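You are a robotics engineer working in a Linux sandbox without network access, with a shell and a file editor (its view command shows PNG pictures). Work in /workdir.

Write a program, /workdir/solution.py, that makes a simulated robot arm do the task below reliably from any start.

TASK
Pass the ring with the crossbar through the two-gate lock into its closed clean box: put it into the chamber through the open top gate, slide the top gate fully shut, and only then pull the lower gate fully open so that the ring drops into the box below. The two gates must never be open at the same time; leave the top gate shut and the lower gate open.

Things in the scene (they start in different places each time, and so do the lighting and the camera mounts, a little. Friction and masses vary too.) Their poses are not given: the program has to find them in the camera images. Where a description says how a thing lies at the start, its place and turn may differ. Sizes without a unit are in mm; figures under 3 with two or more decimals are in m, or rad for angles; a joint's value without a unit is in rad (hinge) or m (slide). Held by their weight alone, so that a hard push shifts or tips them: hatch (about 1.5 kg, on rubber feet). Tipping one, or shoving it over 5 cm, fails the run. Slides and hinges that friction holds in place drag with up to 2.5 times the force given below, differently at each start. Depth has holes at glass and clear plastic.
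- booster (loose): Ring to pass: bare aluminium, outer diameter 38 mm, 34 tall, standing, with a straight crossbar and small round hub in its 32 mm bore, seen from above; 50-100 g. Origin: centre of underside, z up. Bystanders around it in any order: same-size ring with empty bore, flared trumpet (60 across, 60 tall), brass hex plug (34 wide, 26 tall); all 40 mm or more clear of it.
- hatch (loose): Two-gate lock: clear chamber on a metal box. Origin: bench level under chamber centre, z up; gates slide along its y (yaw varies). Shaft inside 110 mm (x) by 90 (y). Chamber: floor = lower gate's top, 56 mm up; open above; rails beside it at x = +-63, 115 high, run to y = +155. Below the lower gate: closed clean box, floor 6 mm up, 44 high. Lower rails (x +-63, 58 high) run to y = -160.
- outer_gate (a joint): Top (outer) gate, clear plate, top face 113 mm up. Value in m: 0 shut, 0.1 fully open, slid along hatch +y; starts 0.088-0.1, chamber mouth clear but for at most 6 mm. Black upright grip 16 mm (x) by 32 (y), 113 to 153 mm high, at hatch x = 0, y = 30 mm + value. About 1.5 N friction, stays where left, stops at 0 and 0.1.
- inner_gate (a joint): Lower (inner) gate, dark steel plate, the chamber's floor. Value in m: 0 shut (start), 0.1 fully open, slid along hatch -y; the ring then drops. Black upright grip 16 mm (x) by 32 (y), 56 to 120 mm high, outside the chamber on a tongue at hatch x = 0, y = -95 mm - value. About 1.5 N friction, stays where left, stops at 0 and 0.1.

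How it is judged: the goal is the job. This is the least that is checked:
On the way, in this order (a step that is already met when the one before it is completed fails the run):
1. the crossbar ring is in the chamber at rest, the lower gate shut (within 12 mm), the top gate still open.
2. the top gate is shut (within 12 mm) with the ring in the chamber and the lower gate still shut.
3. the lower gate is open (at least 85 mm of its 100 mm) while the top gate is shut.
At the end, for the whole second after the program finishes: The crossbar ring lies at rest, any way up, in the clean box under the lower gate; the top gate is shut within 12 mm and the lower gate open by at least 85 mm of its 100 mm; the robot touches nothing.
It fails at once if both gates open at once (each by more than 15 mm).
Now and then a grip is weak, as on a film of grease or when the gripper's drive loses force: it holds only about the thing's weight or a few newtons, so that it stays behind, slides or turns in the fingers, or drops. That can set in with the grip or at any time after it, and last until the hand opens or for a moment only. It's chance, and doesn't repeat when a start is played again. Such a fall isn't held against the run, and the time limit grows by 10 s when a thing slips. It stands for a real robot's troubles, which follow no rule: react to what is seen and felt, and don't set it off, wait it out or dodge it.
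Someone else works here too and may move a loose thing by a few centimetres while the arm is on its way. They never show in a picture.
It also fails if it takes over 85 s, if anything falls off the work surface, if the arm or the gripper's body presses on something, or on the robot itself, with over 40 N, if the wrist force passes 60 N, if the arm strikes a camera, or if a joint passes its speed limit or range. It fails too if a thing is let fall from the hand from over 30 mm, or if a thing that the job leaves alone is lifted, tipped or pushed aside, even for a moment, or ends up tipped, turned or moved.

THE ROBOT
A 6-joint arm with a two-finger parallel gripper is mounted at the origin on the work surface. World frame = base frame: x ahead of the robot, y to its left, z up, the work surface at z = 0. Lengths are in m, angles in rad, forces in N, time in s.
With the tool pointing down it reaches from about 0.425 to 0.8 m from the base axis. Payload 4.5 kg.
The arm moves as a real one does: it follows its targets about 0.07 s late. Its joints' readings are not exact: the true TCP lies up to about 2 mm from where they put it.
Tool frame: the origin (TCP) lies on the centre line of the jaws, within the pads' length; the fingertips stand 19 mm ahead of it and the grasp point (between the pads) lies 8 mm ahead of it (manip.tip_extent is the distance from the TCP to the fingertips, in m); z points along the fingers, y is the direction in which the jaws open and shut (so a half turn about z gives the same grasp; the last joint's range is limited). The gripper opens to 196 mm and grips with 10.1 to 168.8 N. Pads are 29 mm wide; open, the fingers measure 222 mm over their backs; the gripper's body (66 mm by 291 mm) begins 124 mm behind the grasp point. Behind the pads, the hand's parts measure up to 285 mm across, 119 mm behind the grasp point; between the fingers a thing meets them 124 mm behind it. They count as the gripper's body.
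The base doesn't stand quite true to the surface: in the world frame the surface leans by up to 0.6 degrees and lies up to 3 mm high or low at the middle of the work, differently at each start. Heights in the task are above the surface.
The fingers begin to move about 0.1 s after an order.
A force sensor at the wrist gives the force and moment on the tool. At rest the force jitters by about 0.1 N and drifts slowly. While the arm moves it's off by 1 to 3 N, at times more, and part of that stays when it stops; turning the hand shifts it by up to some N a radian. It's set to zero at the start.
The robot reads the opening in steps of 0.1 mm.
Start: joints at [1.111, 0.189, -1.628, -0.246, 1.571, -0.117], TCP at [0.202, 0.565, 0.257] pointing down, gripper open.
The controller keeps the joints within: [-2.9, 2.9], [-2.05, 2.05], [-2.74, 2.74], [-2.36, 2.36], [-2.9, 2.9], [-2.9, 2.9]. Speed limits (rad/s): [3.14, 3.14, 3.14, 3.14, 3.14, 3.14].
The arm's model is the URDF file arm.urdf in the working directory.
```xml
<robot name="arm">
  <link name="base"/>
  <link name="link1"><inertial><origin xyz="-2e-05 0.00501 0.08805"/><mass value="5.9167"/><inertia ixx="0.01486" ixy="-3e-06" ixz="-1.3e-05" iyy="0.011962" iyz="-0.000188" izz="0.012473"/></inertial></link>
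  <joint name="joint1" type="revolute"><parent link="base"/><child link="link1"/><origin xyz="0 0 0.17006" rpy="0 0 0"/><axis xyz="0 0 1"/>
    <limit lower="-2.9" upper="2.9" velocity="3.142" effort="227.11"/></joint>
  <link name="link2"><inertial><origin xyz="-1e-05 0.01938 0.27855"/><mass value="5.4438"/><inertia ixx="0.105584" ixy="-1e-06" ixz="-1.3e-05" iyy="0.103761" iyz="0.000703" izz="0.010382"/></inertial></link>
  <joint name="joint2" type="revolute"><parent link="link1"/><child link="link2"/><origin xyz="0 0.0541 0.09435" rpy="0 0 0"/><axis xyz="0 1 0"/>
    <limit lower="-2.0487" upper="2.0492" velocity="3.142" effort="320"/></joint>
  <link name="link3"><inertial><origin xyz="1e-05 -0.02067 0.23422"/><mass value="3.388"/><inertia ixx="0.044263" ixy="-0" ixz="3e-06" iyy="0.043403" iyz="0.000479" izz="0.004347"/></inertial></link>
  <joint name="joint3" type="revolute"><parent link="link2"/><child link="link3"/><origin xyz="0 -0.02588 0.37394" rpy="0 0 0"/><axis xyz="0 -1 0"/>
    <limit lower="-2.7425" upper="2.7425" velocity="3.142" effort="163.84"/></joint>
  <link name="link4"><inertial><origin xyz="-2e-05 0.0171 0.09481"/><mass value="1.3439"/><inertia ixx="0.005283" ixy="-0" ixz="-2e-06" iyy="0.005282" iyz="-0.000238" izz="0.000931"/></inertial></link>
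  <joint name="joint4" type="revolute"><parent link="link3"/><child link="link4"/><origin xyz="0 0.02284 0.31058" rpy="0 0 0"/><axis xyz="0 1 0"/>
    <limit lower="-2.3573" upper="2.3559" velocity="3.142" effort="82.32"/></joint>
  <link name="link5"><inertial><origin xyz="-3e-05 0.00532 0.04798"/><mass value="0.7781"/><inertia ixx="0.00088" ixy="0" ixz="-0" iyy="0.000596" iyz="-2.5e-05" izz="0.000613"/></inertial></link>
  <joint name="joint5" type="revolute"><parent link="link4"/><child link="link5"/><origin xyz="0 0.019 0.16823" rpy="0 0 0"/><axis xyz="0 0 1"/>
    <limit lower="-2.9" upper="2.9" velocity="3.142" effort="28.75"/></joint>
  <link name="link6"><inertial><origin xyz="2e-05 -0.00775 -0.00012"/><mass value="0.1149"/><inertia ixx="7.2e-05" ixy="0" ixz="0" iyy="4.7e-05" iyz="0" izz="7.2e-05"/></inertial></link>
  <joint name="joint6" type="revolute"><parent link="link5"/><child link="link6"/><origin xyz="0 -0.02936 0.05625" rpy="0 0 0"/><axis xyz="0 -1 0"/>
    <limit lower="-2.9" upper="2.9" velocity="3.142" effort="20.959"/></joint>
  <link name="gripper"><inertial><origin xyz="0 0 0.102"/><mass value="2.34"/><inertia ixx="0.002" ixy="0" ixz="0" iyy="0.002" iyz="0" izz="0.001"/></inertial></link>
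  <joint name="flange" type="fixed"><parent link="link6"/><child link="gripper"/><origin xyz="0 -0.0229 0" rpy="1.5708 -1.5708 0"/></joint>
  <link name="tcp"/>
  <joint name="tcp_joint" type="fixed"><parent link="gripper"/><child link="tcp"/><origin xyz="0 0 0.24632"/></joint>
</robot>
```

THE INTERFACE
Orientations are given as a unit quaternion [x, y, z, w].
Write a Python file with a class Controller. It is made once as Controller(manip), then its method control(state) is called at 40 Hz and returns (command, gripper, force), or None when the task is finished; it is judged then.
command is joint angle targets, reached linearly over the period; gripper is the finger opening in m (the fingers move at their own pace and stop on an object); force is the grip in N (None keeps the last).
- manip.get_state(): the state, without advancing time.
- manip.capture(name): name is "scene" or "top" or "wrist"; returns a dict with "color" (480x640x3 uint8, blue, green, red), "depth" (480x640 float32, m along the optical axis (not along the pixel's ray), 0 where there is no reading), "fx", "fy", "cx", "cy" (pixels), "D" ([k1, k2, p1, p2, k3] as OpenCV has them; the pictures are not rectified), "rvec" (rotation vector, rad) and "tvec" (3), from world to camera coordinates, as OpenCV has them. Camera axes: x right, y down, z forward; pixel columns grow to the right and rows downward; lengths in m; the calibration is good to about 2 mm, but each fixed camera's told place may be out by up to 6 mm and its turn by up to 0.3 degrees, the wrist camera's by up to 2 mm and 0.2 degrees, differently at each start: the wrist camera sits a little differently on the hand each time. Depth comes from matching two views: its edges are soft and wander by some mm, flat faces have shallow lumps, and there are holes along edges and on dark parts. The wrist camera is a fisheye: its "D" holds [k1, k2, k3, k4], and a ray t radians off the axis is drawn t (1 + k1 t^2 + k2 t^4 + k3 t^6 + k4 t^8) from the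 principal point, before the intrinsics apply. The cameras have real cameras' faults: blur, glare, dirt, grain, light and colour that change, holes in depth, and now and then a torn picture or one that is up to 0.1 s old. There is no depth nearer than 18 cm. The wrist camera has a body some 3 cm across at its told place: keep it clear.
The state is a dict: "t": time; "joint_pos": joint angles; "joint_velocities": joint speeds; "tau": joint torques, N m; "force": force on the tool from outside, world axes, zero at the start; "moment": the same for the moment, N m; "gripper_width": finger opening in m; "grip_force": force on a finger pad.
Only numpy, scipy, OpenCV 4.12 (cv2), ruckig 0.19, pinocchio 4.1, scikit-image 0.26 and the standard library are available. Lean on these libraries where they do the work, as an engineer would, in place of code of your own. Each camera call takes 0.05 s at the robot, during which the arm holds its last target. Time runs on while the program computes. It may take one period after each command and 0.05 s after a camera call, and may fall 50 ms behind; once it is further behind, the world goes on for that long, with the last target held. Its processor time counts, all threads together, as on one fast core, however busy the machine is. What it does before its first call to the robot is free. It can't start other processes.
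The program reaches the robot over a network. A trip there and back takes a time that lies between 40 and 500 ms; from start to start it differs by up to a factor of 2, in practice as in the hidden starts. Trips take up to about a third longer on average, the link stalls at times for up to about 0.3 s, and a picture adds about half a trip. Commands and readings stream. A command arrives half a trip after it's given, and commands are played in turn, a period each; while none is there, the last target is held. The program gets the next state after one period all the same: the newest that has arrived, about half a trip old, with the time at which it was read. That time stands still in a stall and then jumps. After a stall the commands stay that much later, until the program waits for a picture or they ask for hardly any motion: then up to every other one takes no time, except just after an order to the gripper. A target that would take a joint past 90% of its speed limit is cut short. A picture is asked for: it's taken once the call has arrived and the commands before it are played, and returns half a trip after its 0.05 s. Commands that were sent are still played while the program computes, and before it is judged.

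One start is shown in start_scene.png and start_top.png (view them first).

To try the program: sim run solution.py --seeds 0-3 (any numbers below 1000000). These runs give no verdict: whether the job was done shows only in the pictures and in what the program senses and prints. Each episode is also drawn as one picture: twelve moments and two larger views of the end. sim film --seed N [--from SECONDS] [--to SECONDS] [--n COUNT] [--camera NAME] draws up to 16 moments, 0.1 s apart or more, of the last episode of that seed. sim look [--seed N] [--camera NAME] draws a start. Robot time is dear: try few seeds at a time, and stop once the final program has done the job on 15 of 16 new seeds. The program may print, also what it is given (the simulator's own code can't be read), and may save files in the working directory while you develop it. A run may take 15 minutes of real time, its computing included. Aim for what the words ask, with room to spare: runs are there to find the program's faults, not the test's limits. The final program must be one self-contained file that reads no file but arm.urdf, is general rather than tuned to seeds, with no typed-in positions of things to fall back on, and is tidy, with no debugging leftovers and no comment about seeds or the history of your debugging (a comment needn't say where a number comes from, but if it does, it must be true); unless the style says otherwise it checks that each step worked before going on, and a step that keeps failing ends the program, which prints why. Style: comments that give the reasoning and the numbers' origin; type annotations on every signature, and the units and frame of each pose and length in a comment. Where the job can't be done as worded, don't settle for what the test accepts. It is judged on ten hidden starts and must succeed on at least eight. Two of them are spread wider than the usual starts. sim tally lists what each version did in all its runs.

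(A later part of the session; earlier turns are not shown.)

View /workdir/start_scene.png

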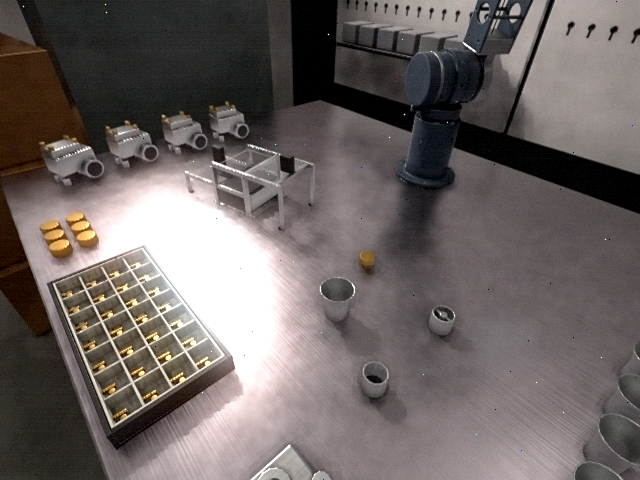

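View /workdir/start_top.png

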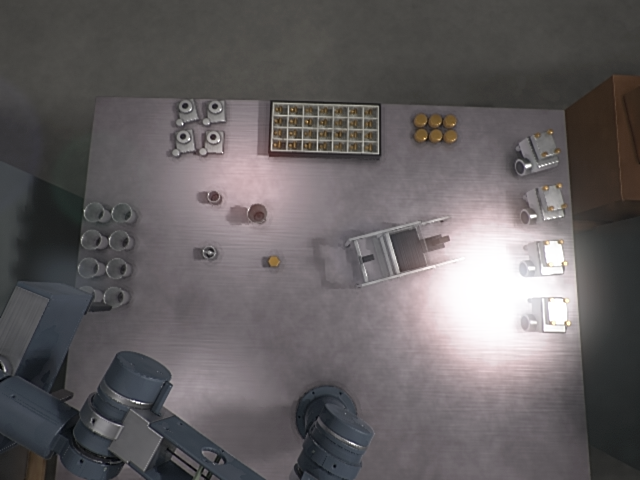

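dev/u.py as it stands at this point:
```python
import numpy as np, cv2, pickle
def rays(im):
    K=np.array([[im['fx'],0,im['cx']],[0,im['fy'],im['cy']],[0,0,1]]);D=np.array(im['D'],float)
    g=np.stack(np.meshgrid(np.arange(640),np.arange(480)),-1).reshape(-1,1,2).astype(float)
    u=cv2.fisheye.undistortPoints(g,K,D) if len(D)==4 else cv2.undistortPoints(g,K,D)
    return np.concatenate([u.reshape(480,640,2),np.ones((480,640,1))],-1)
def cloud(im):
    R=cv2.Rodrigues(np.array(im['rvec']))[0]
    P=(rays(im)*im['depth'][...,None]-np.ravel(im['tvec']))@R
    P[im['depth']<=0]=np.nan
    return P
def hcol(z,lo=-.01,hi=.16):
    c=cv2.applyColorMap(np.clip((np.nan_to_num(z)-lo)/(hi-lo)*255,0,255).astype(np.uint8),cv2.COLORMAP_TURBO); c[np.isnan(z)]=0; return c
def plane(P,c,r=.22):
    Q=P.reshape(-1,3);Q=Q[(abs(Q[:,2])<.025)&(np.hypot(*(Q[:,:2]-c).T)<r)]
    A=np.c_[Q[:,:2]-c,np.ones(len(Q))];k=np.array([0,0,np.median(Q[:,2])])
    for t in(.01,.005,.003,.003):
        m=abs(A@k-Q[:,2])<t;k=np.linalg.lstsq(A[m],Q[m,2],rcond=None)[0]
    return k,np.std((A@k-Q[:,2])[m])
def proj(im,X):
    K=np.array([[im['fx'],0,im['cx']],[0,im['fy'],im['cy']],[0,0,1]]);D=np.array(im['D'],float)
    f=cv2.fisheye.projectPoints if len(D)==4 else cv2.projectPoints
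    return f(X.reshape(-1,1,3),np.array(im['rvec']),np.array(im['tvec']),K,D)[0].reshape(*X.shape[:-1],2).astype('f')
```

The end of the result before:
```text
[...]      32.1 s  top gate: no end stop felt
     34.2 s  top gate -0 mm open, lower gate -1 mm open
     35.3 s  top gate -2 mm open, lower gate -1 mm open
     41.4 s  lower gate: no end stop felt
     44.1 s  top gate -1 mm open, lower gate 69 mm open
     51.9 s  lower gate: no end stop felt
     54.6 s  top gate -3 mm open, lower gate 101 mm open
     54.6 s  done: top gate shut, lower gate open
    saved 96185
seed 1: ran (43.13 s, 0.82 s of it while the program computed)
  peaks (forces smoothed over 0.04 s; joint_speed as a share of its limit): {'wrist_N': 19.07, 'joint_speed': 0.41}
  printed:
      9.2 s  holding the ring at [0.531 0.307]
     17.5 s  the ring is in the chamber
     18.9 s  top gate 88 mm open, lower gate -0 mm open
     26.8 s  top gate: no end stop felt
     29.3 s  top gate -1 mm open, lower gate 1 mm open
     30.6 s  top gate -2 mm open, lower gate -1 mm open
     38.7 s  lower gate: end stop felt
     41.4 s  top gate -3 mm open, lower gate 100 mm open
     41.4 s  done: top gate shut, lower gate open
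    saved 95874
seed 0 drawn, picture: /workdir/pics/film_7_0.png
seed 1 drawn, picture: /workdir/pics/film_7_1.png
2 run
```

```bash
cd /workdir; cat > dev/lg.py <<'E'
import sys,pickle,numpy as np
p,L,(xy,yaw)=pickle.load(open(f'data/r{sys.argv[1]}.pkl','rb'));a,b,k=map(float,sys.argv[2:5])
R=np.array([[np.cos(yaw),-np.sin(yaw)],[np.sin(yaw),np.cos(yaw)]])
for r in L[(L[:,0]>a)&(L[:,0]<b)][::int(k)]:
    print('%.2f cmd %6.1f %6.1f %6.1f meas %6.1f %6.1f %6.1f  F %5.1f %5.1f %5.1f  w %.1f g %.1f'%(r[0],*((r[1:3]-xy)@R*1e3),r[3]*1e3,*((r[5:7]-xy)@R*1e3),r[7]*1e3,*(r[9:11]@R),r[11],r[12]*1e3,r[13]))
E
python3 dev/lg.py 96185 19.8 32.3 6; echo; python3 dev/lg.py 95874 20.5 27 6; echo;  python3 dev/lg.py 95874 33.5 39.5 6
```

View /workdir/pics/film_7_0.png

```text
19.82 cmd   -2.6  149.2  162.5 meas   -2.1  148.7  197.6  F   0.0  -6.7   0.8  w 62.0 g 0.0
19.97 cmd   -2.6  149.2  146.6 meas   -2.6  148.7  179.5  F   0.7  -6.8   0.6  w 62.0 g 0.0
20.12 cmd   -2.6  149.2  143.8 meas   -2.4  148.7  162.0  F   1.4  -6.1  -0.2  w 62.0 g 0.0
20.26 cmd   -2.6  149.2  143.8 meas   -2.8  148.6  147.1  F   0.9  -5.8  -1.7  w 62.0 g 0.0
20.40 cmd   -2.6  149.2  143.8 meas   -2.6  148.7  144.0  F   0.6  -5.9   0.3  w 62.0 g 0.0
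20.55 cmd   -2.6  149.2  143.8 meas   -2.5  148.9  144.0  F   0.9  -5.9  -0.2  w 62.0 g 0.0
20.72 cmd   -2.6  149.2  143.8 meas   -2.6  149.1  143.9  F   1.0  -5.7  -0.2  w 62.0 g 0.0
20.85 cmd   -2.6  149.2  143.8 meas   -2.6  149.1  143.8  F   0.8  -5.8   0.2  w 46.6 g 0.0
21.02 cmd   -2.6  149.2  143.8 meas   -2.6  149.2  143.7  F   1.9  -7.3  -2.4  w 16.1 g 12.0
21.17 cmd   -2.6  149.2  143.8 meas   -2.6  149.2  143.7  F   2.2  -6.5  -0.9  w 16.1 g 12.0
21.31 cmd   -2.5  145.2  143.8 meas   -2.6  149.2  143.7  F   2.2  -6.6  -1.1  w 16.1 g 12.0
21.47 cmd   -2.5  135.8  143.8 meas   -2.6  149.2  143.7  F   2.2  -6.6  -1.0  w 16.1 g 12.0
21.62 cmd   -2.5  126.4  143.8 meas   -2.4  146.5  143.6  F  -4.4  -2.4   6.0  w 16.1 g 12.0
21.77 cmd   -2.5  117.0  143.8 meas   -2.4  137.1  143.6  F  -4.7  -2.2   7.1  w 16.1 g 12.0
21.91 cmd   -2.4  107.7  143.8 meas   -2.4  128.2  143.5  F  -4.9  -3.8   7.7  w 16.1 g 12.0
22.04 cmd   -2.4   98.3  143.8 meas   -2.5  119.8  143.5  F  -5.6  -3.5   6.8  w 16.1 g 12.0
22.15 cmd   -2.4   88.9  143.8 meas   -2.5  113.0  143.5  F  -5.5  -3.4   5.4  w 16.1 g 12.0
22.37 cmd   -2.4   79.5  143.8 meas   -2.5  101.2  143.4  F  -6.6  -4.0   6.7  w 16.1 g 12.0
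22.52 cmd   -2.1   71.3  143.8 meas   -2.5  100.2  143.4  F  -5.8  -0.6   6.2  w 16.1 g 12.0
22.67 cmd   -2.1   71.3  143.8 meas   -2.5   91.7  143.4  F  -6.0  -3.7   6.3  w 16.1 g 12.0
22.82 cmd   -2.1   71.3  143.8 meas   -2.5   82.2  143.3  F  -6.1  -2.4   5.9  w 16.1 g 12.0
22.97 cmd   -2.1   71.3  143.8 meas   -2.4   73.5  143.2  F -11.0  -6.2   8.3  w 16.1 g 12.0
23.11 cmd   -2.1   71.3  143.8 meas   -2.0   72.0  143.4  F   0.5  -6.1   0.2  w 26.5 g 0.0
23.26 cmd   -2.1   71.3  144.4 meas   -2.0   71.7  143.4  F   0.7  -5.9   0.2  w 39.3 g 0.0
23.42 cmd   -2.1   71.3  157.6 meas   -2.1   71.5  143.6  F   0.4  -5.7   0.0  w 39.9 g 0.0
23.57 cmd   -2.1   71.3  186.4 meas   -2.1   71.4  143.7  F   0.8  -5.7  -0.0  w 39.9 g 0.0
23.70 cmd   -2.1   71.3  207.1 meas   -2.3   71.3  144.5  F  -0.3  -6.0  -1.0  w 44.8 g 0.0
23.87 cmd   -2.1   71.3  210.0 meas   -2.9   71.3  161.4  F   0.3  -5.6  -1.6  w 61.2 g 0.0
24.02 cmd   -2.2   76.0  210.0 meas   -2.0   71.3  191.1  F  -0.3  -4.7   0.4  w 62.0 g 0.0
24.06 cmd   -2.5  101.3  210.2 meas   -1.8   71.3  198.2  F  -0.4  -5.2   0.4  w 62.0 g 0.0
24.32 cmd   -2.9  141.4  210.5 meas   -2.3   71.6  210.0  F   0.5  -5.9  -0.0  w 62.0 g 0.0
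24.44 cmd   -3.3  171.2  210.8 meas   -2.3   72.2  210.2  F   0.7  -8.0   0.0  w 62.0 g 0.0
24.60 cmd   -3.4  179.2  210.8 meas   -2.2   87.3  210.6  F   0.4  -8.5   1.5  w 62.0 g 0.0
24.77 cmd   -3.4  179.2  210.8 meas   -2.6  128.0  210.8  F  -0.8  -7.0  -0.6  w 62.0 g 0.0
24.92 cmd   -3.4  179.2  210.8 meas   -3.2  163.8  211.0  F   0.9  -2.8  -0.6  w 62.0 g 0.0
25.48 cmd   -3.3  174.5  210.8 meas   -3.4  179.3  210.8  F   0.5  -5.5  -0.2  w 62.0 g 0.0
25.62 cmd   -2.9  149.2  210.8 meas   -3.4  179.3  210.8  F   0.7  -5.4  -0.4  w 62.0 g 0.0
25.78 cmd   -2.4  109.5  210.8 meas   -3.3  173.2  210.1  F   0.1  -2.9  -0.3  w 62.0 g 0.0
25.92 cmd   -2.0   80.4  210.8 meas   -3.1  152.5  210.1  F   0.7  -3.3  -0.4  w 62.0 g 0.0
26.08 cmd   -1.9   73.1  210.8 meas   -2.3  109.2  210.3  F  -0.3  -8.3   2.4  w 62.0 g 0.0
26.23 cmd   -1.9   73.1  209.5 meas   -2.0   81.2  210.4  F  -0.2  -9.0   0.1  w 62.0 g 0.0
26.38 cmd   -1.9   73.1  195.5 meas   -1.9   72.9  210.6  F   0.4  -6.9  -0.3  w 62.0 g 0.0
26.53 cmd   -1.9   73.1  177.5 meas   -1.6   72.9  209.6  F   0.4  -5.3   1.5  w 62.0 g 0.0
26.68 cmd   -1.9   73.1  159.5 meas   -1.6   72.9  195.4  F  -0.4  -4.8   0.5  w 62.0 g 0.0
26.83 cmd   -1.9   73.1  145.3 meas   -1.9   72.9  176.9  F  -1.7  -6.4  -0.9  w 62.0 g 0.0
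26.92 cmd   -1.9   73.1  143.8 meas   -1.9   72.9  166.9  F   0.2  -4.8  -0.6  w 62.0 g 0.0
27.12 cmd   -1.9   73.1  143.8 meas   -2.6   72.9  146.6  F   0.4  -5.4  -2.8  w 62.0 g 0.0
27.27 cmd   -1.9   73.1  143.8 meas   -1.9   72.9  146.6  F   0.7  -5.4   0.5  w 62.0 g 0.0
27.43 cmd   -1.9   73.1  143.8 meas   -1.8   73.0  144.1  F   0.7  -5.5  -0.1  w 62.0 g 0.0
27.58 cmd   -1.9   73.1  143.8 meas   -1.8   73.0  144.1  F   0.8  -5.4   0.3  w 62.0 g 0.0
27.73 cmd   -1.9   73.1  143.8 meas   -1.8   73.1  144.0  F   0.7  -5.4   0.1  w 61.7 g 0.0
27.88 cmd   -1.9   73.1  143.8 meas   -1.9   73.1  143.9  F   0.5  -5.6   0.1  w 38.0 g 0.0
28.02 cmd   -1.9   73.1  143.8 meas   -1.8   73.1  143.8  F   2.9  -5.6  -1.3  w 15.9 g 12.0
28.18 cmd   -1.9   72.9  143.8 meas   -1.8   73.1  143.8  F   2.7  -5.6  -0.9  w 15.9 g 12.0
28.31 cmd   -2.0   65.9  143.8 meas   -1.8   73.1  143.8  F   2.7  -5.7  -0.9  w 15.9 g 12.0
28.42 cmd   -2.0   57.8  143.8 meas   -1.8   73.1  143.8  F   2.4  -5.5  -0.7  w 15.9 g 12.0
28.42 cmd   -2.0   57.2  143.8 meas   -1.8   73.1  143.8  F   2.4  -5.5  -0.7  w 15.9 g 12.0
28.78 cmd   -2.0   57.2  143.8 meas   -1.7   68.4  143.7  F  -4.7  -3.4   9.9  w 15.9 g 12.0
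28.93 cmd   -2.0   57.2  143.8 meas   -1.7   63.3  143.7  F  -3.7  -3.5   9.4  w 15.9 g 12.0
29.07 cmd   -2.0   57.2  143.8 meas   -1.7   58.1  143.7  F  -3.9  -4.5   9.1  w 15.9 g 12.0
29.23 cmd   -2.0   57.2  143.8 meas   -1.7   58.0  143.7  F  -4.3  -4.3   8.9  w 15.9 g 12.0
29.38 cmd   -2.0   57.2  143.8 meas   -1.7   58.0  143.7  F  -4.3  -4.1   9.0  w 15.9 g 12.0
29.52 cmd   -2.0   57.2  143.8 meas   -1.7   58.0  143.7  F  -4.3  -3.9   9.2  w 15.9 g 12.0
29.68 cmd   -2.0   57.2  143.8 meas   -1.7   58.0  143.7  F  -4.2  -4.0   9.0  w 15.9 g 12.0
29.82 cmd   -2.0   57.2  143.8 meas   -1.7   58.0  143.7  F  -4.2  -4.0   9.2  w 15.9 g 12.0
29.98 cmd   -2.0   57.2  143.8 meas   -1.7   58.0  143.7  F  -4.3  -3.8   9.1  w 15.9 g 12.0
30.12 cmd   -2.0   57.0  143.8 meas   -1.7   58.0  143.7  F  -4.1  -4.0   9.0  w 15.9 g 12.0
30.15 cmd   -2.0   56.4  143.8 meas   -1.7   58.0  143.7  F  -4.2  -4.2   9.1  w 15.9 g 12.0
30.43 cmd   -2.0   55.8  143.8 meas   -1.7   58.0  143.7  F  -4.2  -4.2   9.2  w 15.9 g 12.0
30.58 cmd   -2.0   55.2  143.8 meas   -1.7   57.8  143.7  F  -4.2  -4.2   9.1  w 15.9 g 12.0
30.73 cmd   -2.0   54.5  143.8 meas   -1.7   57.2  143.7  F  -4.3  -3.8   9.1  w 15.9 g 12.0
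30.88 cmd   -2.0   53.9  143.8 meas   -1.7   56.6  143.7  F  -4.1  -3.9   9.3  w 15.9 g 12.0
31.03 cmd   -2.0   53.3  143.8 meas   -1.7   55.9  143.6  F  -4.1  -4.1   9.0  w 15.9 g 12.0
31.18 cmd   -2.0   52.7  143.8 meas   -1.7   55.3  143.6  F  -3.9  -3.7   9.1  w 15.9 g 12.0
31.33 cmd   -2.0   52.0  143.8 meas   -1.7   54.6  143.6  F  -3.7  -3.8   9.2  w 15.9 g 12.0
31.48 cmd   -2.0   51.4  143.8 meas   -1.7   54.0  143.6  F  -3.8  -3.8   9.0  w 15.9 g 12.0
31.62 cmd   -2.0   50.8  143.8 meas   -1.7   53.5  143.6  F  -3.9  -4.1   9.0  w 15.9 g 12.0
31.76 cmd   -2.0   50.1  143.8 meas   -1.7   52.9  143.6  F  -4.0  -3.6   9.0  w 15.9 g 12.0
31.82 cmd   -2.0   49.5  143.8 meas   -1.7   52.6  143.6  F  -3.5  -3.7   9.1  w 15.9 g 12.0
32.08 cmd   -2.0   49.0  143.8 meas   -1.8   52.0  143.6  F  -3.3  -1.1   8.7  w 15.9 g 12.0
32.23 cmd   -2.0   49.0  143.8 meas   -1.8   52.0  143.6  F  -3.4   0.2   8.8  w 15.9 g 12.0

20.52 cmd   -2.0  120.7  144.4 meas   -1.8  120.8  170.0  F  -1.7   3.6   0.5  w 62.0 g 0.0
20.68 cmd   -2.0  120.7  144.4 meas   -1.9  120.8  152.4  F  -2.7   2.9  -0.5  w 62.0 g 0.0
20.82 cmd   -2.0  120.7  144.4 meas   -2.3  120.9  144.3  F  -2.4   2.8  -0.7  w 62.0 g 0.0
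20.98 cmd   -2.0  120.7  144.4 meas   -1.9  120.7  144.4  F  -2.1   2.8  -0.2  w 62.0 g 0.0
21.10 cmd   -2.0  120.7  144.4 meas   -1.9  120.7  144.4  F  -2.3   2.8  -0.1  w 62.0 g 0.0
21.27 cmd   -2.0  120.7  144.4 meas   -1.9  120.7  144.4  F  -2.2   2.9  -0.1  w 55.9 g 0.0
21.43 cmd   -2.0  120.7  144.4 meas   -1.9  120.7  144.4  F  -2.1   2.7  -0.1  w 25.3 g 0.0
21.57 cmd   -2.0  120.7  144.4 meas   -1.9  120.7  144.4  F  -2.2   2.9   0.7  w 15.9 g 12.0
21.72 cmd   -2.0  119.4  144.4 meas   -1.9  120.7  144.4  F  -2.1   3.0   0.6  w 15.9 g 12.0
21.87 cmd   -2.0  110.6  144.4 meas   -1.9  120.7  144.4  F  -2.2   2.9   0.9  w 15.9 g 12.0
22.02 cmd   -2.0  101.2  144.4 meas   -1.9  119.9  144.4  F  -2.7   8.3   1.7  w 15.9 g 12.0
22.17 cmd   -2.0   91.9  144.4 meas   -2.0  111.8  144.4  F   2.0   7.5  -0.0  w 15.9 g 12.0
22.32 cmd   -2.0   82.6  144.4 meas   -2.0  101.9  144.4  F   2.3   6.8  -0.8  w 15.9 g 12.0
22.47 cmd   -2.0   73.2  144.4 meas   -2.0   93.1  144.4  F   2.4   6.4  -0.1  w 15.9 g 12.0
22.62 cmd   -2.0   63.9  144.4 meas   -2.0   83.2  144.4  F   2.1   6.9  -0.6  w 15.9 g 12.0
22.77 cmd   -2.0   54.6  144.4 meas   -2.0   73.9  144.4  F   3.3   6.6   0.0  w 15.9 g 12.0
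22.93 cmd   -2.0   45.3  144.4 meas   -1.9   64.6  144.4  F   3.3   7.4  -0.6  w 15.9 g 12.0
23.07 cmd   -2.0   37.1  144.4 meas   -1.9   55.8  144.3  F   3.2   7.4  -1.6  w 15.9 g 12.0
23.23 cmd   -2.0   36.4  144.4 meas   -1.9   46.0  144.3  F   3.3   6.4  -0.8  w 15.9 g 12.0
23.38 cmd   -2.0   36.4  144.4 meas   -1.9   38.2  144.3  F   2.3   5.3  -1.1  w 15.9 g 12.0
23.52 cmd   -2.0   36.4  144.4 meas   -1.9   37.2  144.3  F   3.1   6.8  -1.3  w 15.9 g 12.0
23.67 cmd   -2.0   36.4  144.4 meas   -1.9   37.2  144.3  F   3.1   6.7  -1.4  w 15.9 g 12.0
23.82 cmd   -2.0   36.4  144.4 meas   -1.9   37.2  144.3  F   3.0   6.9  -1.2  w 15.9 g 12.0
23.96 cmd   -2.0   36.4  144.4 meas   -1.9   37.2  144.3  F   3.3   6.7  -1.6  w 15.9 g 12.0
24.12 cmd   -2.0   36.4  144.4 meas   -1.9   37.2  144.3  F   3.3   6.7  -1.5  w 15.9 g 12.0
24.27 cmd   -2.0   36.4  144.4 meas   -1.9   37.2  144.3  F   3.0   6.8  -1.5  w 15.9 g 12.0
24.43 cmd   -2.0   36.4  144.4 meas   -1.9   37.2  144.3  F   3.3   6.7  -1.5  w 15.9 g 12.0
24.57 cmd   -2.0   36.4  144.4 meas   -1.9   37.2  144.3  F   3.1   6.8  -1.4  w 15.9 g 12.0
24.73 cmd   -2.0   36.3  144.4 meas   -1.9   37.2  144.3  F   3.3   6.8  -1.3  w 15.9 g 12.0
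24.87 cmd   -2.0   35.7  144.4 meas   -1.9   37.2  144.3  F   3.2   6.9  -1.4  w 15.9 g 12.0
25.02 cmd   -2.0   35.0  144.4 meas   -1.9   37.1  144.3  F   3.5   6.6  -1.5  w 15.9 g 12.0
25.18 cmd   -2.0   34.4  144.4 meas   -1.9   36.5  144.3  F   3.7   6.8  -1.1  w 15.9 g 12.0
25.32 cmd   -2.0   33.8  144.4 meas   -1.9   35.9  144.3  F   3.5   6.9  -1.1  w 15.9 g 12.0
25.48 cmd   -2.0   33.2  144.4 meas   -1.9   35.2  144.3  F   3.4   7.0  -1.3  w 15.9 g 12.0
25.62 cmd   -2.0   32.5  144.4 meas   -1.9   34.6  144.3  F   3.4   6.7  -1.6  w 15.9 g 12.0
25.77 cmd   -2.0   31.9  144.4 meas   -1.9   34.0  144.3  F   3.5   7.1  -1.6  w 15.9 g 12.0
25.93 cmd   -2.0   31.3  144.4 meas   -1.9   33.4  144.3  F   3.8   7.1  -1.5  w 15.9 g 12.0
26.05 cmd   -2.0   30.7  144.4 meas   -1.9   32.9  144.3  F   3.8   6.5  -1.4  w 15.9 g 12.0
26.23 cmd   -2.0   30.1  144.4 meas   -1.9   32.1  144.3  F   3.5   6.8  -1.8  w 15.9 g 12.0
26.38 cmd   -2.0   29.4  144.4 meas   -1.9   31.6  144.3  F   3.4   6.8  -2.1  w 15.9 g 12.0
26.52 cmd   -2.0   28.8  144.4 meas   -1.9   31.0  144.3  F   3.1   6.6  -1.9  w 15.9 g 12.0
26.67 cmd   -2.0   28.2  144.4 meas   -1.9   30.4  144.3  F   3.2   6.6  -1.6  w 15.9 g 12.0
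26.80 cmd   -2.0   27.6  144.4 meas   -1.9   29.8  144.3  F   2.9   6.4  -1.4  w 15.9 g 12.0
26.96 cmd   -2.0   27.4  144.4 meas   -1.9   29.2  144.3  F   3.2   6.6  -1.6  w 15.9 g 12.0

33.53 cmd   -0.0  -95.5  157.7 meas    0.2  -96.1  193.1  F  -4.0   4.3   0.2  w 62.0 g 0.0
33.67 cmd   -0.0  -95.5  139.7 meas    0.1  -96.0  175.8  F  -0.8   4.7   1.2  w 62.0 g 0.0
33.83 cmd   -0.0  -95.5  121.7 meas    0.1  -96.0  156.8  F  -1.3   2.6  -0.1  w 62.0 g 0.0
33.98 cmd   -0.0  -95.5  107.5 meas    0.1  -96.0  138.8  F  -2.1   1.8  -0.5  w 62.0 g 0.0
34.12 cmd   -0.0  -95.5  106.0 meas    0.1  -96.0  121.8  F  -2.0   2.0  -0.7  w 62.0 g 0.0
34.27 cmd   -0.0  -95.5  106.0 meas   -0.3  -95.7  107.7  F  -3.2   2.8  -1.3  w 62.0 g 0.0
34.43 cmd   -0.0  -95.5  106.0 meas   -0.0  -95.9  106.2  F  -2.5   2.7   0.3  w 62.0 g 0.0
34.58 cmd   -0.0  -95.5  106.0 meas    0.0  -95.8  106.2  F  -2.5   2.9   0.5  w 62.0 g 0.0
34.73 cmd   -0.0  -95.5  106.0 meas    0.0  -95.8  106.1  F  -2.5   2.7   0.2  w 61.7 g 0.0
34.88 cmd   -0.0  -95.5  106.0 meas   -0.0  -95.7  106.1  F  -2.4   2.6   0.3  w 38.0 g 0.0
35.01 cmd   -0.0  -95.5  106.0 meas   -0.2  -95.8  106.0  F  -2.7   1.3  -0.3  w 15.9 g 12.0
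35.18 cmd   -0.0  -95.7  106.0 meas   -0.2  -95.8  106.0  F  -3.0   1.3  -0.5  w 15.9 g 12.0
35.33 cmd   -0.0 -102.6  106.0 meas   -0.2  -95.8  106.0  F  -3.3   0.9  -0.4  w 15.9 g 12.0
35.48 cmd   -0.0 -111.9  106.0 meas   -0.2  -95.8  106.0  F  -4.0   2.7   1.9  w 15.9 g 12.0
35.63 cmd   -0.0 -121.2  106.0 meas   -0.1 -101.7  105.9  F  -6.5   4.3   4.1  w 15.9 g 12.0
35.78 cmd   -0.0 -130.6  106.0 meas   -0.0 -111.0  105.9  F  -6.2   4.8   4.4  w 15.9 g 12.0
35.92 cmd   -0.1 -139.9  106.0 meas    0.0 -120.1  105.9  F  -5.9   5.9   3.7  w 15.9 g 12.0
36.08 cmd   -0.1 -149.2  106.0 meas    0.1 -129.7  105.9  F  -4.2   5.5   1.1  w 15.9 g 12.0
36.22 cmd   -0.1 -158.5  106.0 meas    0.1 -138.2  105.9  F  -3.4   6.0  -0.5  w 15.9 g 12.0
36.38 cmd   -0.1 -167.9  106.0 meas    0.2 -148.6  105.9  F  -1.0   4.2  -0.7  w 15.9 g 12.0
36.52 cmd   -0.1 -177.2  106.0 meas    0.2 -157.4  105.9  F  -0.0   5.8  -3.0  w 15.9 g 12.0
36.67 cmd   -0.1 -186.5  106.0 meas    0.2 -166.7  105.9  F  -0.1   4.8  -2.3  w 15.9 g 12.0
36.83 cmd   -0.1 -191.1  106.0 meas    0.1 -176.6  105.9  F  -1.2   4.3  -4.5  w 15.9 g 12.0
36.97 cmd   -0.1 -191.1  106.0 meas    0.0 -184.9  105.9  F  -0.8   6.0  -2.4  w 15.9 g 12.0
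37.13 cmd   -0.1 -191.1  106.0 meas   -0.2 -191.1  105.9  F  -0.1   4.6  -4.1  w 15.9 g 12.0
37.27 cmd   -0.1 -191.7  106.0 meas   -0.2 -191.1  105.9  F  -0.0   5.0  -3.8  w 15.9 g 12.0
37.42 cmd   -0.1 -192.4  106.0 meas   -0.2 -191.1  105.9  F  -0.1   5.3  -4.3  w 15.9 g 12.0
37.58 cmd   -0.1 -193.0  106.0 meas   -0.2 -191.6  105.9  F  -0.3   5.0  -4.8  w 15.9 g 12.0
37.73 cmd   -0.1 -193.6  106.0 meas   -0.2 -192.3  105.9  F  -0.2   5.4  -5.0  w 15.9 g 12.0
37.88 cmd   -0.1 -194.2  106.0 meas   -0.2 -192.9  106.0  F  -0.4   4.9  -5.3  w 15.9 g 12.0
38.02 cmd   -0.1 -194.8  106.0 meas   -0.2 -193.5  106.0  F  -0.8   5.1  -5.3  w 15.9 g 12.0
38.17 cmd   -0.1 -195.5  106.0 meas   -0.2 -194.1  106.0  F  -0.7   5.3  -5.2  w 15.9 g 12.0
38.33 cmd   -0.1 -196.1  106.0 meas   -0.2 -194.8  106.0  F  -0.4   4.9  -5.6  w 15.9 g 12.0
38.48 cmd   -0.1 -196.7  106.0 meas   -0.2 -195.4  106.0  F  -0.4   4.7  -5.9  w 15.9 g 12.0
38.62 cmd   -0.1 -197.3  106.0 meas   -0.2 -196.0  106.0  F  -0.3   4.8  -6.3  w 15.9 g 12.0
38.77 cmd   -0.1 -197.6  106.0 meas   -0.2 -196.4  105.9  F  -2.0   9.2  -2.5  w 15.9 g 12.0
38.92 cmd   -0.1 -197.6  106.0 meas   -0.2 -196.9  105.9  F  -2.4   9.0  -2.9  w 15.9 g 12.0
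39.08 cmd   -0.1 -197.6  106.0 meas   -0.3 -198.1  106.4  F  -2.1   3.1   0.0  w 20.7 g 0.0
39.23 cmd   -0.1 -197.6  106.2 meas   -0.1 -198.7  106.8  F  -1.9   3.5   0.2  w 38.9 g 0.0
39.38 cmd   -0.1 -197.6  116.2 meas   -0.1 -198.6  106.8  F  -1.8   3.6   0.1  w 39.9 g 0.0
```

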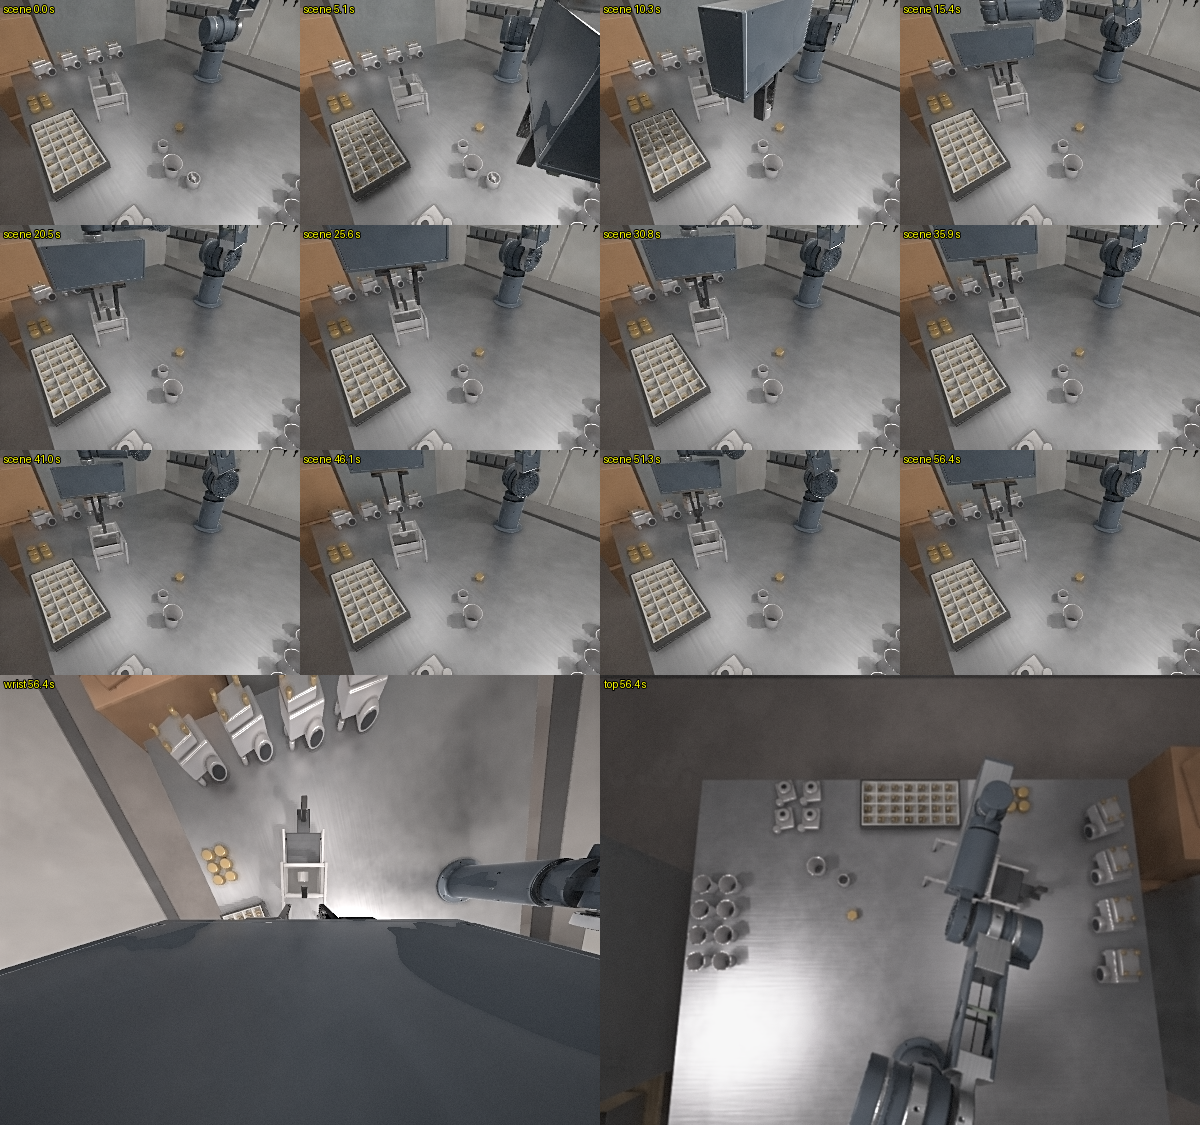

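```bash
cd /workdir; python3 dev/lg.py 96185 39.3 42.3 3; echo; python3 dev/lg.py 96185 47.5 52.5 6; sim film --seed 0 --from 40 --to 42.2 --n 12 --camera scene
```

```bash
cd /workdir; cat > dev/pv.py <<'E'
import sys; sys.path.insert(0,'dev')
from u import *
p,L,_=pickle.load(open(f'data/r{sys.argv[1]}.pkl','rb'))
w=[i for i in p if i['name']=='wrist'];t=[]
for i in w:
    print(round(i['t'],1),i['p'].round(3),i['lock'])
    f=lambda a:cv2.resize(a[70:300,225:410],None,fx=1.7,fy=1.7,interpolation=cv2.INTER_CUBIC)
    a=np.vstack([f(i['color']),f(hcol(cloud(i)[...,2]))]);cv2.putText(a,'%.1f'%i['t'],(5,20),0,.7,(0,0,255),2);t.append(a)
t=t[int(sys.argv[2]) if len(sys.argv)>2 else 0:][:12]
t+=[t[0]*0]*(-len(t)%6)
cv2.imwrite('m.png',np.vstack([np.hstack(t[k:k+6]) for k in range(0,len(t),6)]))
E
python3 dev/pv.py 96185
```

View /workdir/m.png

```text
39.32 cmd   -1.3  -73.0  105.4 meas   -1.3  -73.1  105.3  F   0.0  -5.2   0.2  w 62.0 g 0.0
39.39 cmd   -1.3  -73.0  105.4 meas   -1.3  -73.1  105.3  F   0.0  -4.9   0.2  w 62.0 g 0.0
39.47 cmd   -1.3  -73.0  105.4 meas   -1.3  -73.1  105.3  F   0.1  -5.2   0.2  w 55.9 g 0.0
39.53 cmd   -1.3  -73.0  105.4 meas   -1.3  -73.1  105.3  F   0.1  -5.2   0.1  w 43.2 g 0.0
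39.62 cmd   -1.3  -73.0  105.4 meas   -1.3  -73.1  105.3  F   0.4  -5.2   0.4  w 25.3 g 0.0
39.67 cmd   -1.3  -73.0  105.4 meas   -1.2  -73.1  105.3  F   8.3  -5.9  -1.5  w 15.9 g 12.3
39.76 cmd   -1.3  -73.0  105.4 meas   -1.2  -73.1  105.3  F   1.7  -6.1  -2.2  w 15.9 g 12.0
39.84 cmd   -1.3  -73.2  105.4 meas   -1.2  -73.1  105.3  F   1.8  -5.9  -2.3  w 15.9 g 12.0
39.90 cmd   -1.3  -75.6  105.4 meas   -1.2  -73.1  105.3  F   2.0  -5.9  -2.4  w 15.9 g 12.0
39.99 cmd   -1.3  -80.1  105.4 meas   -1.2  -73.1  105.3  F   2.0  -6.0  -2.3  w 15.9 g 12.0
40.06 cmd   -1.3  -84.8  105.4 meas   -1.2  -73.1  105.3  F   1.7  -5.9  -2.4  w 15.9 g 12.0
40.14 cmd   -1.4  -89.6  105.4 meas   -1.2  -73.1  105.3  F   1.7  -3.0  -2.2  w 15.9 g 12.0
40.19 cmd   -1.4  -94.3  105.4 meas   -1.3  -73.7  105.3  F   3.6  -0.7  -3.3  w 15.9 g 12.0
40.27 cmd   -1.4  -99.0  105.4 meas   -1.5  -78.1  105.3  F   2.7  -1.2  -4.3  w 15.9 g 12.0
40.37 cmd   -1.4 -103.7  105.4 meas   -1.5  -84.2  105.3  F   2.4  -2.4  -5.8  w 15.9 g 12.0
40.44 cmd   -1.4 -108.4  105.4 meas   -1.6  -89.3  105.3  F   2.3  -2.5  -5.9  w 15.9 g 12.0
40.52 cmd   -1.4 -113.1  105.4 meas   -1.6  -94.4  105.2  F   3.1  -3.0  -5.3  w 15.9 g 12.0
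40.57 cmd   -1.5 -117.8  105.4 meas   -1.6  -97.6  105.2  F   2.5  -2.6  -6.4  w 15.9 g 12.0
40.66 cmd   -1.5 -122.5  105.4 meas   -1.6 -103.5  105.2  F   3.0  -3.2  -6.3  w 15.9 g 12.0
40.74 cmd   -1.5 -127.2  105.4 meas   -1.6 -108.9  105.2  F   1.9  -2.8  -6.1  w 15.9 g 12.0
40.82 cmd   -1.5 -131.9  105.4 meas   -1.7 -113.6  105.1  F   1.5  -2.4  -6.6  w 15.9 g 12.0
40.88 cmd   -1.5 -136.6  105.4 meas   -1.7 -117.3  105.1  F   1.3  -2.9  -6.3  w 15.9 g 12.0
40.96 cmd   -1.5 -141.3  105.4 meas   -1.7 -122.6  105.1  F   1.9  -3.3  -7.6  w 15.9 g 12.0
41.04 cmd   -1.6 -146.0  105.4 meas   -1.8 -127.8  105.1  F   0.8  -2.7  -7.5  w 15.9 g 12.0
41.12 cmd   -1.6 -150.7  105.4 meas   -1.8 -132.6  105.1  F   0.3  -2.2  -8.2  w 15.9 g 12.0
41.19 cmd   -1.6 -155.4  105.4 meas   -1.8 -137.3  105.0  F   0.9  -2.8  -8.4  w 15.9 g 12.0
41.27 cmd   -1.6 -160.1  105.4 meas   -1.9 -142.0  105.0  F   1.4  -2.9  -9.0  w 15.9 g 12.0
41.34 cmd   -1.4 -163.6  105.4 meas   -1.9 -146.7  105.0  F   0.8  -2.0  -9.5  w 15.9 g 12.0
41.42 cmd   -1.4 -163.6  105.4 meas   -1.9 -151.2  105.1  F   1.3  -2.7 -10.2  w 15.9 g 12.0
41.49 cmd   -1.4 -163.6  105.4 meas   -1.8 -155.7  105.2  F   0.4  -2.4 -10.2  w 15.9 g 12.0
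41.57 cmd   -1.4 -163.6  105.4 meas   -1.8 -160.5  105.2  F   0.9  -4.2  -8.8  w 15.9 g 12.0
41.64 cmd   -1.4 -163.6  105.4 meas   -1.7 -163.9  105.4  F   0.1  -6.2  -9.0  w 15.9 g 12.0
41.72 cmd   -1.4 -163.6  105.4 meas   -1.5 -164.4  105.5  F  -0.3  -5.1  -1.5  w 16.8 g 0.0
41.78 cmd   -1.4 -163.6  105.4 meas   -0.8 -164.7  106.2  F   0.8  -5.6   0.4  w 26.5 g 0.0
41.87 cmd   -1.4 -163.6  105.4 meas   -0.7 -164.7  106.3  F   0.5  -5.5   0.2  w 37.4 g 0.0
41.93 cmd   -1.4 -163.6  106.0 meas   -0.7 -164.7  106.3  F   0.6  -5.6  -0.0  w 39.3 g 0.0
42.01 cmd   -1.4 -163.6  109.9 meas   -0.7 -164.7  106.3  F   0.7  -5.7  -0.2  w 39.9 g 0.0
42.09 cmd   -1.4 -163.6  119.3 meas   -0.7 -164.5  106.2  F   0.8  -5.6  -0.4  w 39.9 g 0.0
42.17 cmd   -1.4 -163.6  134.2 meas   -0.9 -164.4  106.0  F   0.8  -5.7  -0.4  w 39.9 g 0.0
42.23 cmd   -1.4 -163.6  153.2 meas   -1.2 -164.2  106.1  F   1.5  -5.4  -0.1  w 42.5 g 0.0

47.52 cmd   -0.5 -163.8  117.9 meas   -0.7 -164.2  153.6  F   0.5  -6.6  -0.8  w 62.0 g 0.0
47.67 cmd   -0.5 -163.8  105.8 meas   -0.7 -164.2  135.6  F   0.5  -5.7  -0.8  w 62.0 g 0.0
47.82 cmd   -0.5 -163.8  105.2 meas   -0.7 -164.2  117.6  F   2.1  -5.0  -0.6  w 62.0 g 0.0
47.94 cmd   -0.5 -163.8  105.2 meas   -1.1 -164.0  106.3  F   1.9  -4.9  -1.7  w 62.0 g 0.0
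48.12 cmd   -0.5 -163.8  105.2 meas   -0.6 -164.0  105.0  F   0.6  -5.6  -0.1  w 62.0 g 0.0
48.27 cmd   -0.5 -163.8  105.2 meas   -0.6 -163.9  105.0  F   0.4  -5.7   0.0  w 62.0 g 0.0
48.41 cmd   -0.5 -163.8  105.2 meas   -0.6 -163.8  105.0  F   0.5  -5.6  -0.3  w 61.1 g 0.0
48.56 cmd   -0.5 -163.8  105.2 meas   -0.5 -163.8  105.1  F   0.6  -5.8  -0.2  w 34.4 g 0.0
48.71 cmd   -0.5 -163.8  105.2 meas   -0.5 -163.9  105.1  F   1.8  -6.6  -1.2  w 15.9 g 12.0
48.87 cmd   -0.5 -164.0  105.2 meas   -0.5 -163.9  105.1  F   1.9  -6.4  -1.3  w 15.9 g 12.0
49.02 cmd   -0.6 -170.9  105.2 meas   -0.5 -163.9  105.1  F   1.7  -6.3  -1.4  w 15.9 g 12.0
49.17 cmd   -0.6 -180.3  105.2 meas   -0.5 -163.9  105.1  F   1.6  -3.8  -1.2  w 15.9 g 12.0
49.32 cmd   -0.6 -187.7  105.2 meas   -0.5 -169.8  105.1  F   2.2  -0.9  -3.5  w 15.9 g 12.0
49.47 cmd   -0.6 -188.0  105.2 meas   -0.6 -179.5  105.0  F   1.7  -3.1  -4.5  w 15.9 g 12.0
49.61 cmd   -0.6 -188.0  105.2 meas   -0.8 -187.1  105.0  F   1.4  -3.0  -4.7  w 15.9 g 12.0
49.77 cmd   -0.6 -188.4  105.2 meas   -0.8 -187.9  105.0  F   1.0  -3.3  -5.7  w 15.9 g 12.0
49.92 cmd   -0.6 -189.0  105.2 meas   -0.8 -187.9  105.0  F   1.3  -2.9  -6.7  w 15.9 g 12.0
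50.07 cmd   -0.6 -189.6  105.2 meas   -0.8 -188.2  105.0  F   0.6  -2.6  -6.5  w 15.9 g 12.0
50.21 cmd   -0.7 -190.3  105.2 meas   -0.8 -188.9  105.0  F   0.3  -2.7  -6.5  w 15.9 g 12.0
50.36 cmd   -0.7 -190.9  105.2 meas   -0.8 -189.6  105.0  F   0.6  -3.0  -7.1  w 15.9 g 12.0
50.52 cmd   -0.7 -191.5  105.2 meas   -0.8 -190.3  105.0  F   0.3  -2.8  -8.0  w 15.9 g 12.0
50.67 cmd   -0.7 -192.2  105.2 meas   -0.8 -190.9  105.0  F   0.2  -2.2  -8.0  w 15.9 g 12.0
50.73 cmd   -0.7 -192.8  105.2 meas   -0.8 -191.2  105.0  F   0.4  -2.8  -8.0  w 15.9 g 12.0
50.97 cmd   -0.7 -193.4  105.2 meas   -0.8 -192.0  105.0  F  -0.1  -3.0  -8.6  w 15.9 g 12.0
51.09 cmd   -0.7 -194.0  105.2 meas   -0.8 -192.6  105.1  F  -0.1  -3.2  -9.0  w 15.9 g 12.0
51.26 cmd   -0.7 -194.7  105.2 meas   -0.7 -193.4  105.1  F  -0.1  -2.6  -8.4  w 15.9 g 12.0
51.39 cmd   -0.7 -195.3  105.2 meas   -0.7 -193.9  105.2  F  -0.0  -2.5  -8.6  w 15.9 g 12.0
51.57 cmd   -0.7 -195.9  105.2 meas   -0.7 -194.8  105.2  F   0.0  -2.2  -8.7  w 15.9 g 12.0
51.69 cmd   -0.7 -196.5  105.2 meas   -0.7 -195.3  105.2  F   0.2  -2.6  -8.4  w 15.9 g 12.0
51.87 cmd   -0.7 -197.0  105.2 meas   -0.7 -196.0  105.2  F   0.4  -2.7  -8.7  w 15.9 g 12.0
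51.99 cmd   -0.7 -197.0  105.2 meas   -0.7 -196.5  105.2  F   0.5  -3.0  -8.4  w 15.9 g 12.0
52.16 cmd   -0.7 -197.0  105.2 meas   -0.7 -197.0  105.2  F   0.3  -3.0  -9.0  w 15.9 g 12.0
52.32 cmd   -0.7 -197.0  105.2 meas    0.0 -198.1  106.2  F   0.6  -5.8  -1.0  w 35.8 g 0.0
52.47 cmd   -0.7 -197.0  107.8 meas    0.0 -198.1  106.2  F   0.8  -5.8  -0.6  w 39.8 g 0.0
picture: /workdir/pics/part_0_0.png
```

```text
3.0 [0.524 0.342 0.21  0.579] (array([ 0.592, -0.156]), np.float64(-0.2617993877991494), 0.0)
6.0 [ 0.573  0.419  0.103 -0.989] (array([ 0.592, -0.156]), np.float64(-0.2617993877991494), 0.0)
11.5 [ 0.602 -0.117  0.21  -1.833] (array([ 0.592, -0.156]), np.float64(-0.2617993877991494), 0.0)
17.2 [ 0.615 -0.082  0.212 -1.859] (array([ 0.59191513, -0.15827754]), np.float64(-0.2884526205762017), np.float64(0.0015663762047305402))
18.4 [ 0.638 -0.006  0.211 -1.861] (array([ 0.59170959, -0.15906779]), np.float64(-0.29051764404977803), np.float64(0.0012802150055704394))
24.9 [ 0.636 -0.009  0.211 -1.861] (array([ 0.59194451, -0.15708959]), np.float64(-0.2903151398982575), np.float64(0.000811468484023971))
34.2 [ 0.616 -0.083  0.211 -1.869] (array([ 0.59223612, -0.159048  ]), np.float64(-0.29792698618313723), np.float64(0.0007950925469335814))
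35.3 [ 0.611 -0.102  0.211 -1.869] (array([ 0.59299844, -0.15977954]), np.float64(-0.29838262661661796), np.float64(0.0012634234290789723))
36.7 [ 0.583 -0.192  0.211 -1.867] (array([ 0.59336147, -0.15899523]), np.float64(-0.29626692877249294), np.float64(0.0014044386203928198))
44.1 [ 0.611 -0.102  0.211 -1.867] (array([ 0.59336147, -0.15899523]), np.float64(-0.29626692877249294), np.float64(0.0014044386203928198))
45.7 [ 0.558 -0.278  0.211 -1.868] (array([ 0.58779771, -0.1787222 ]), np.float64(-0.29709019104787915), np.float64(0.0011993207887530254))
54.6 [ 0.605 -0.121  0.211 -1.868] (array([ 0.58779771, -0.1787222 ]), np.float64(-0.29709019104787915), np.float64(0.0011993207887530254))
```

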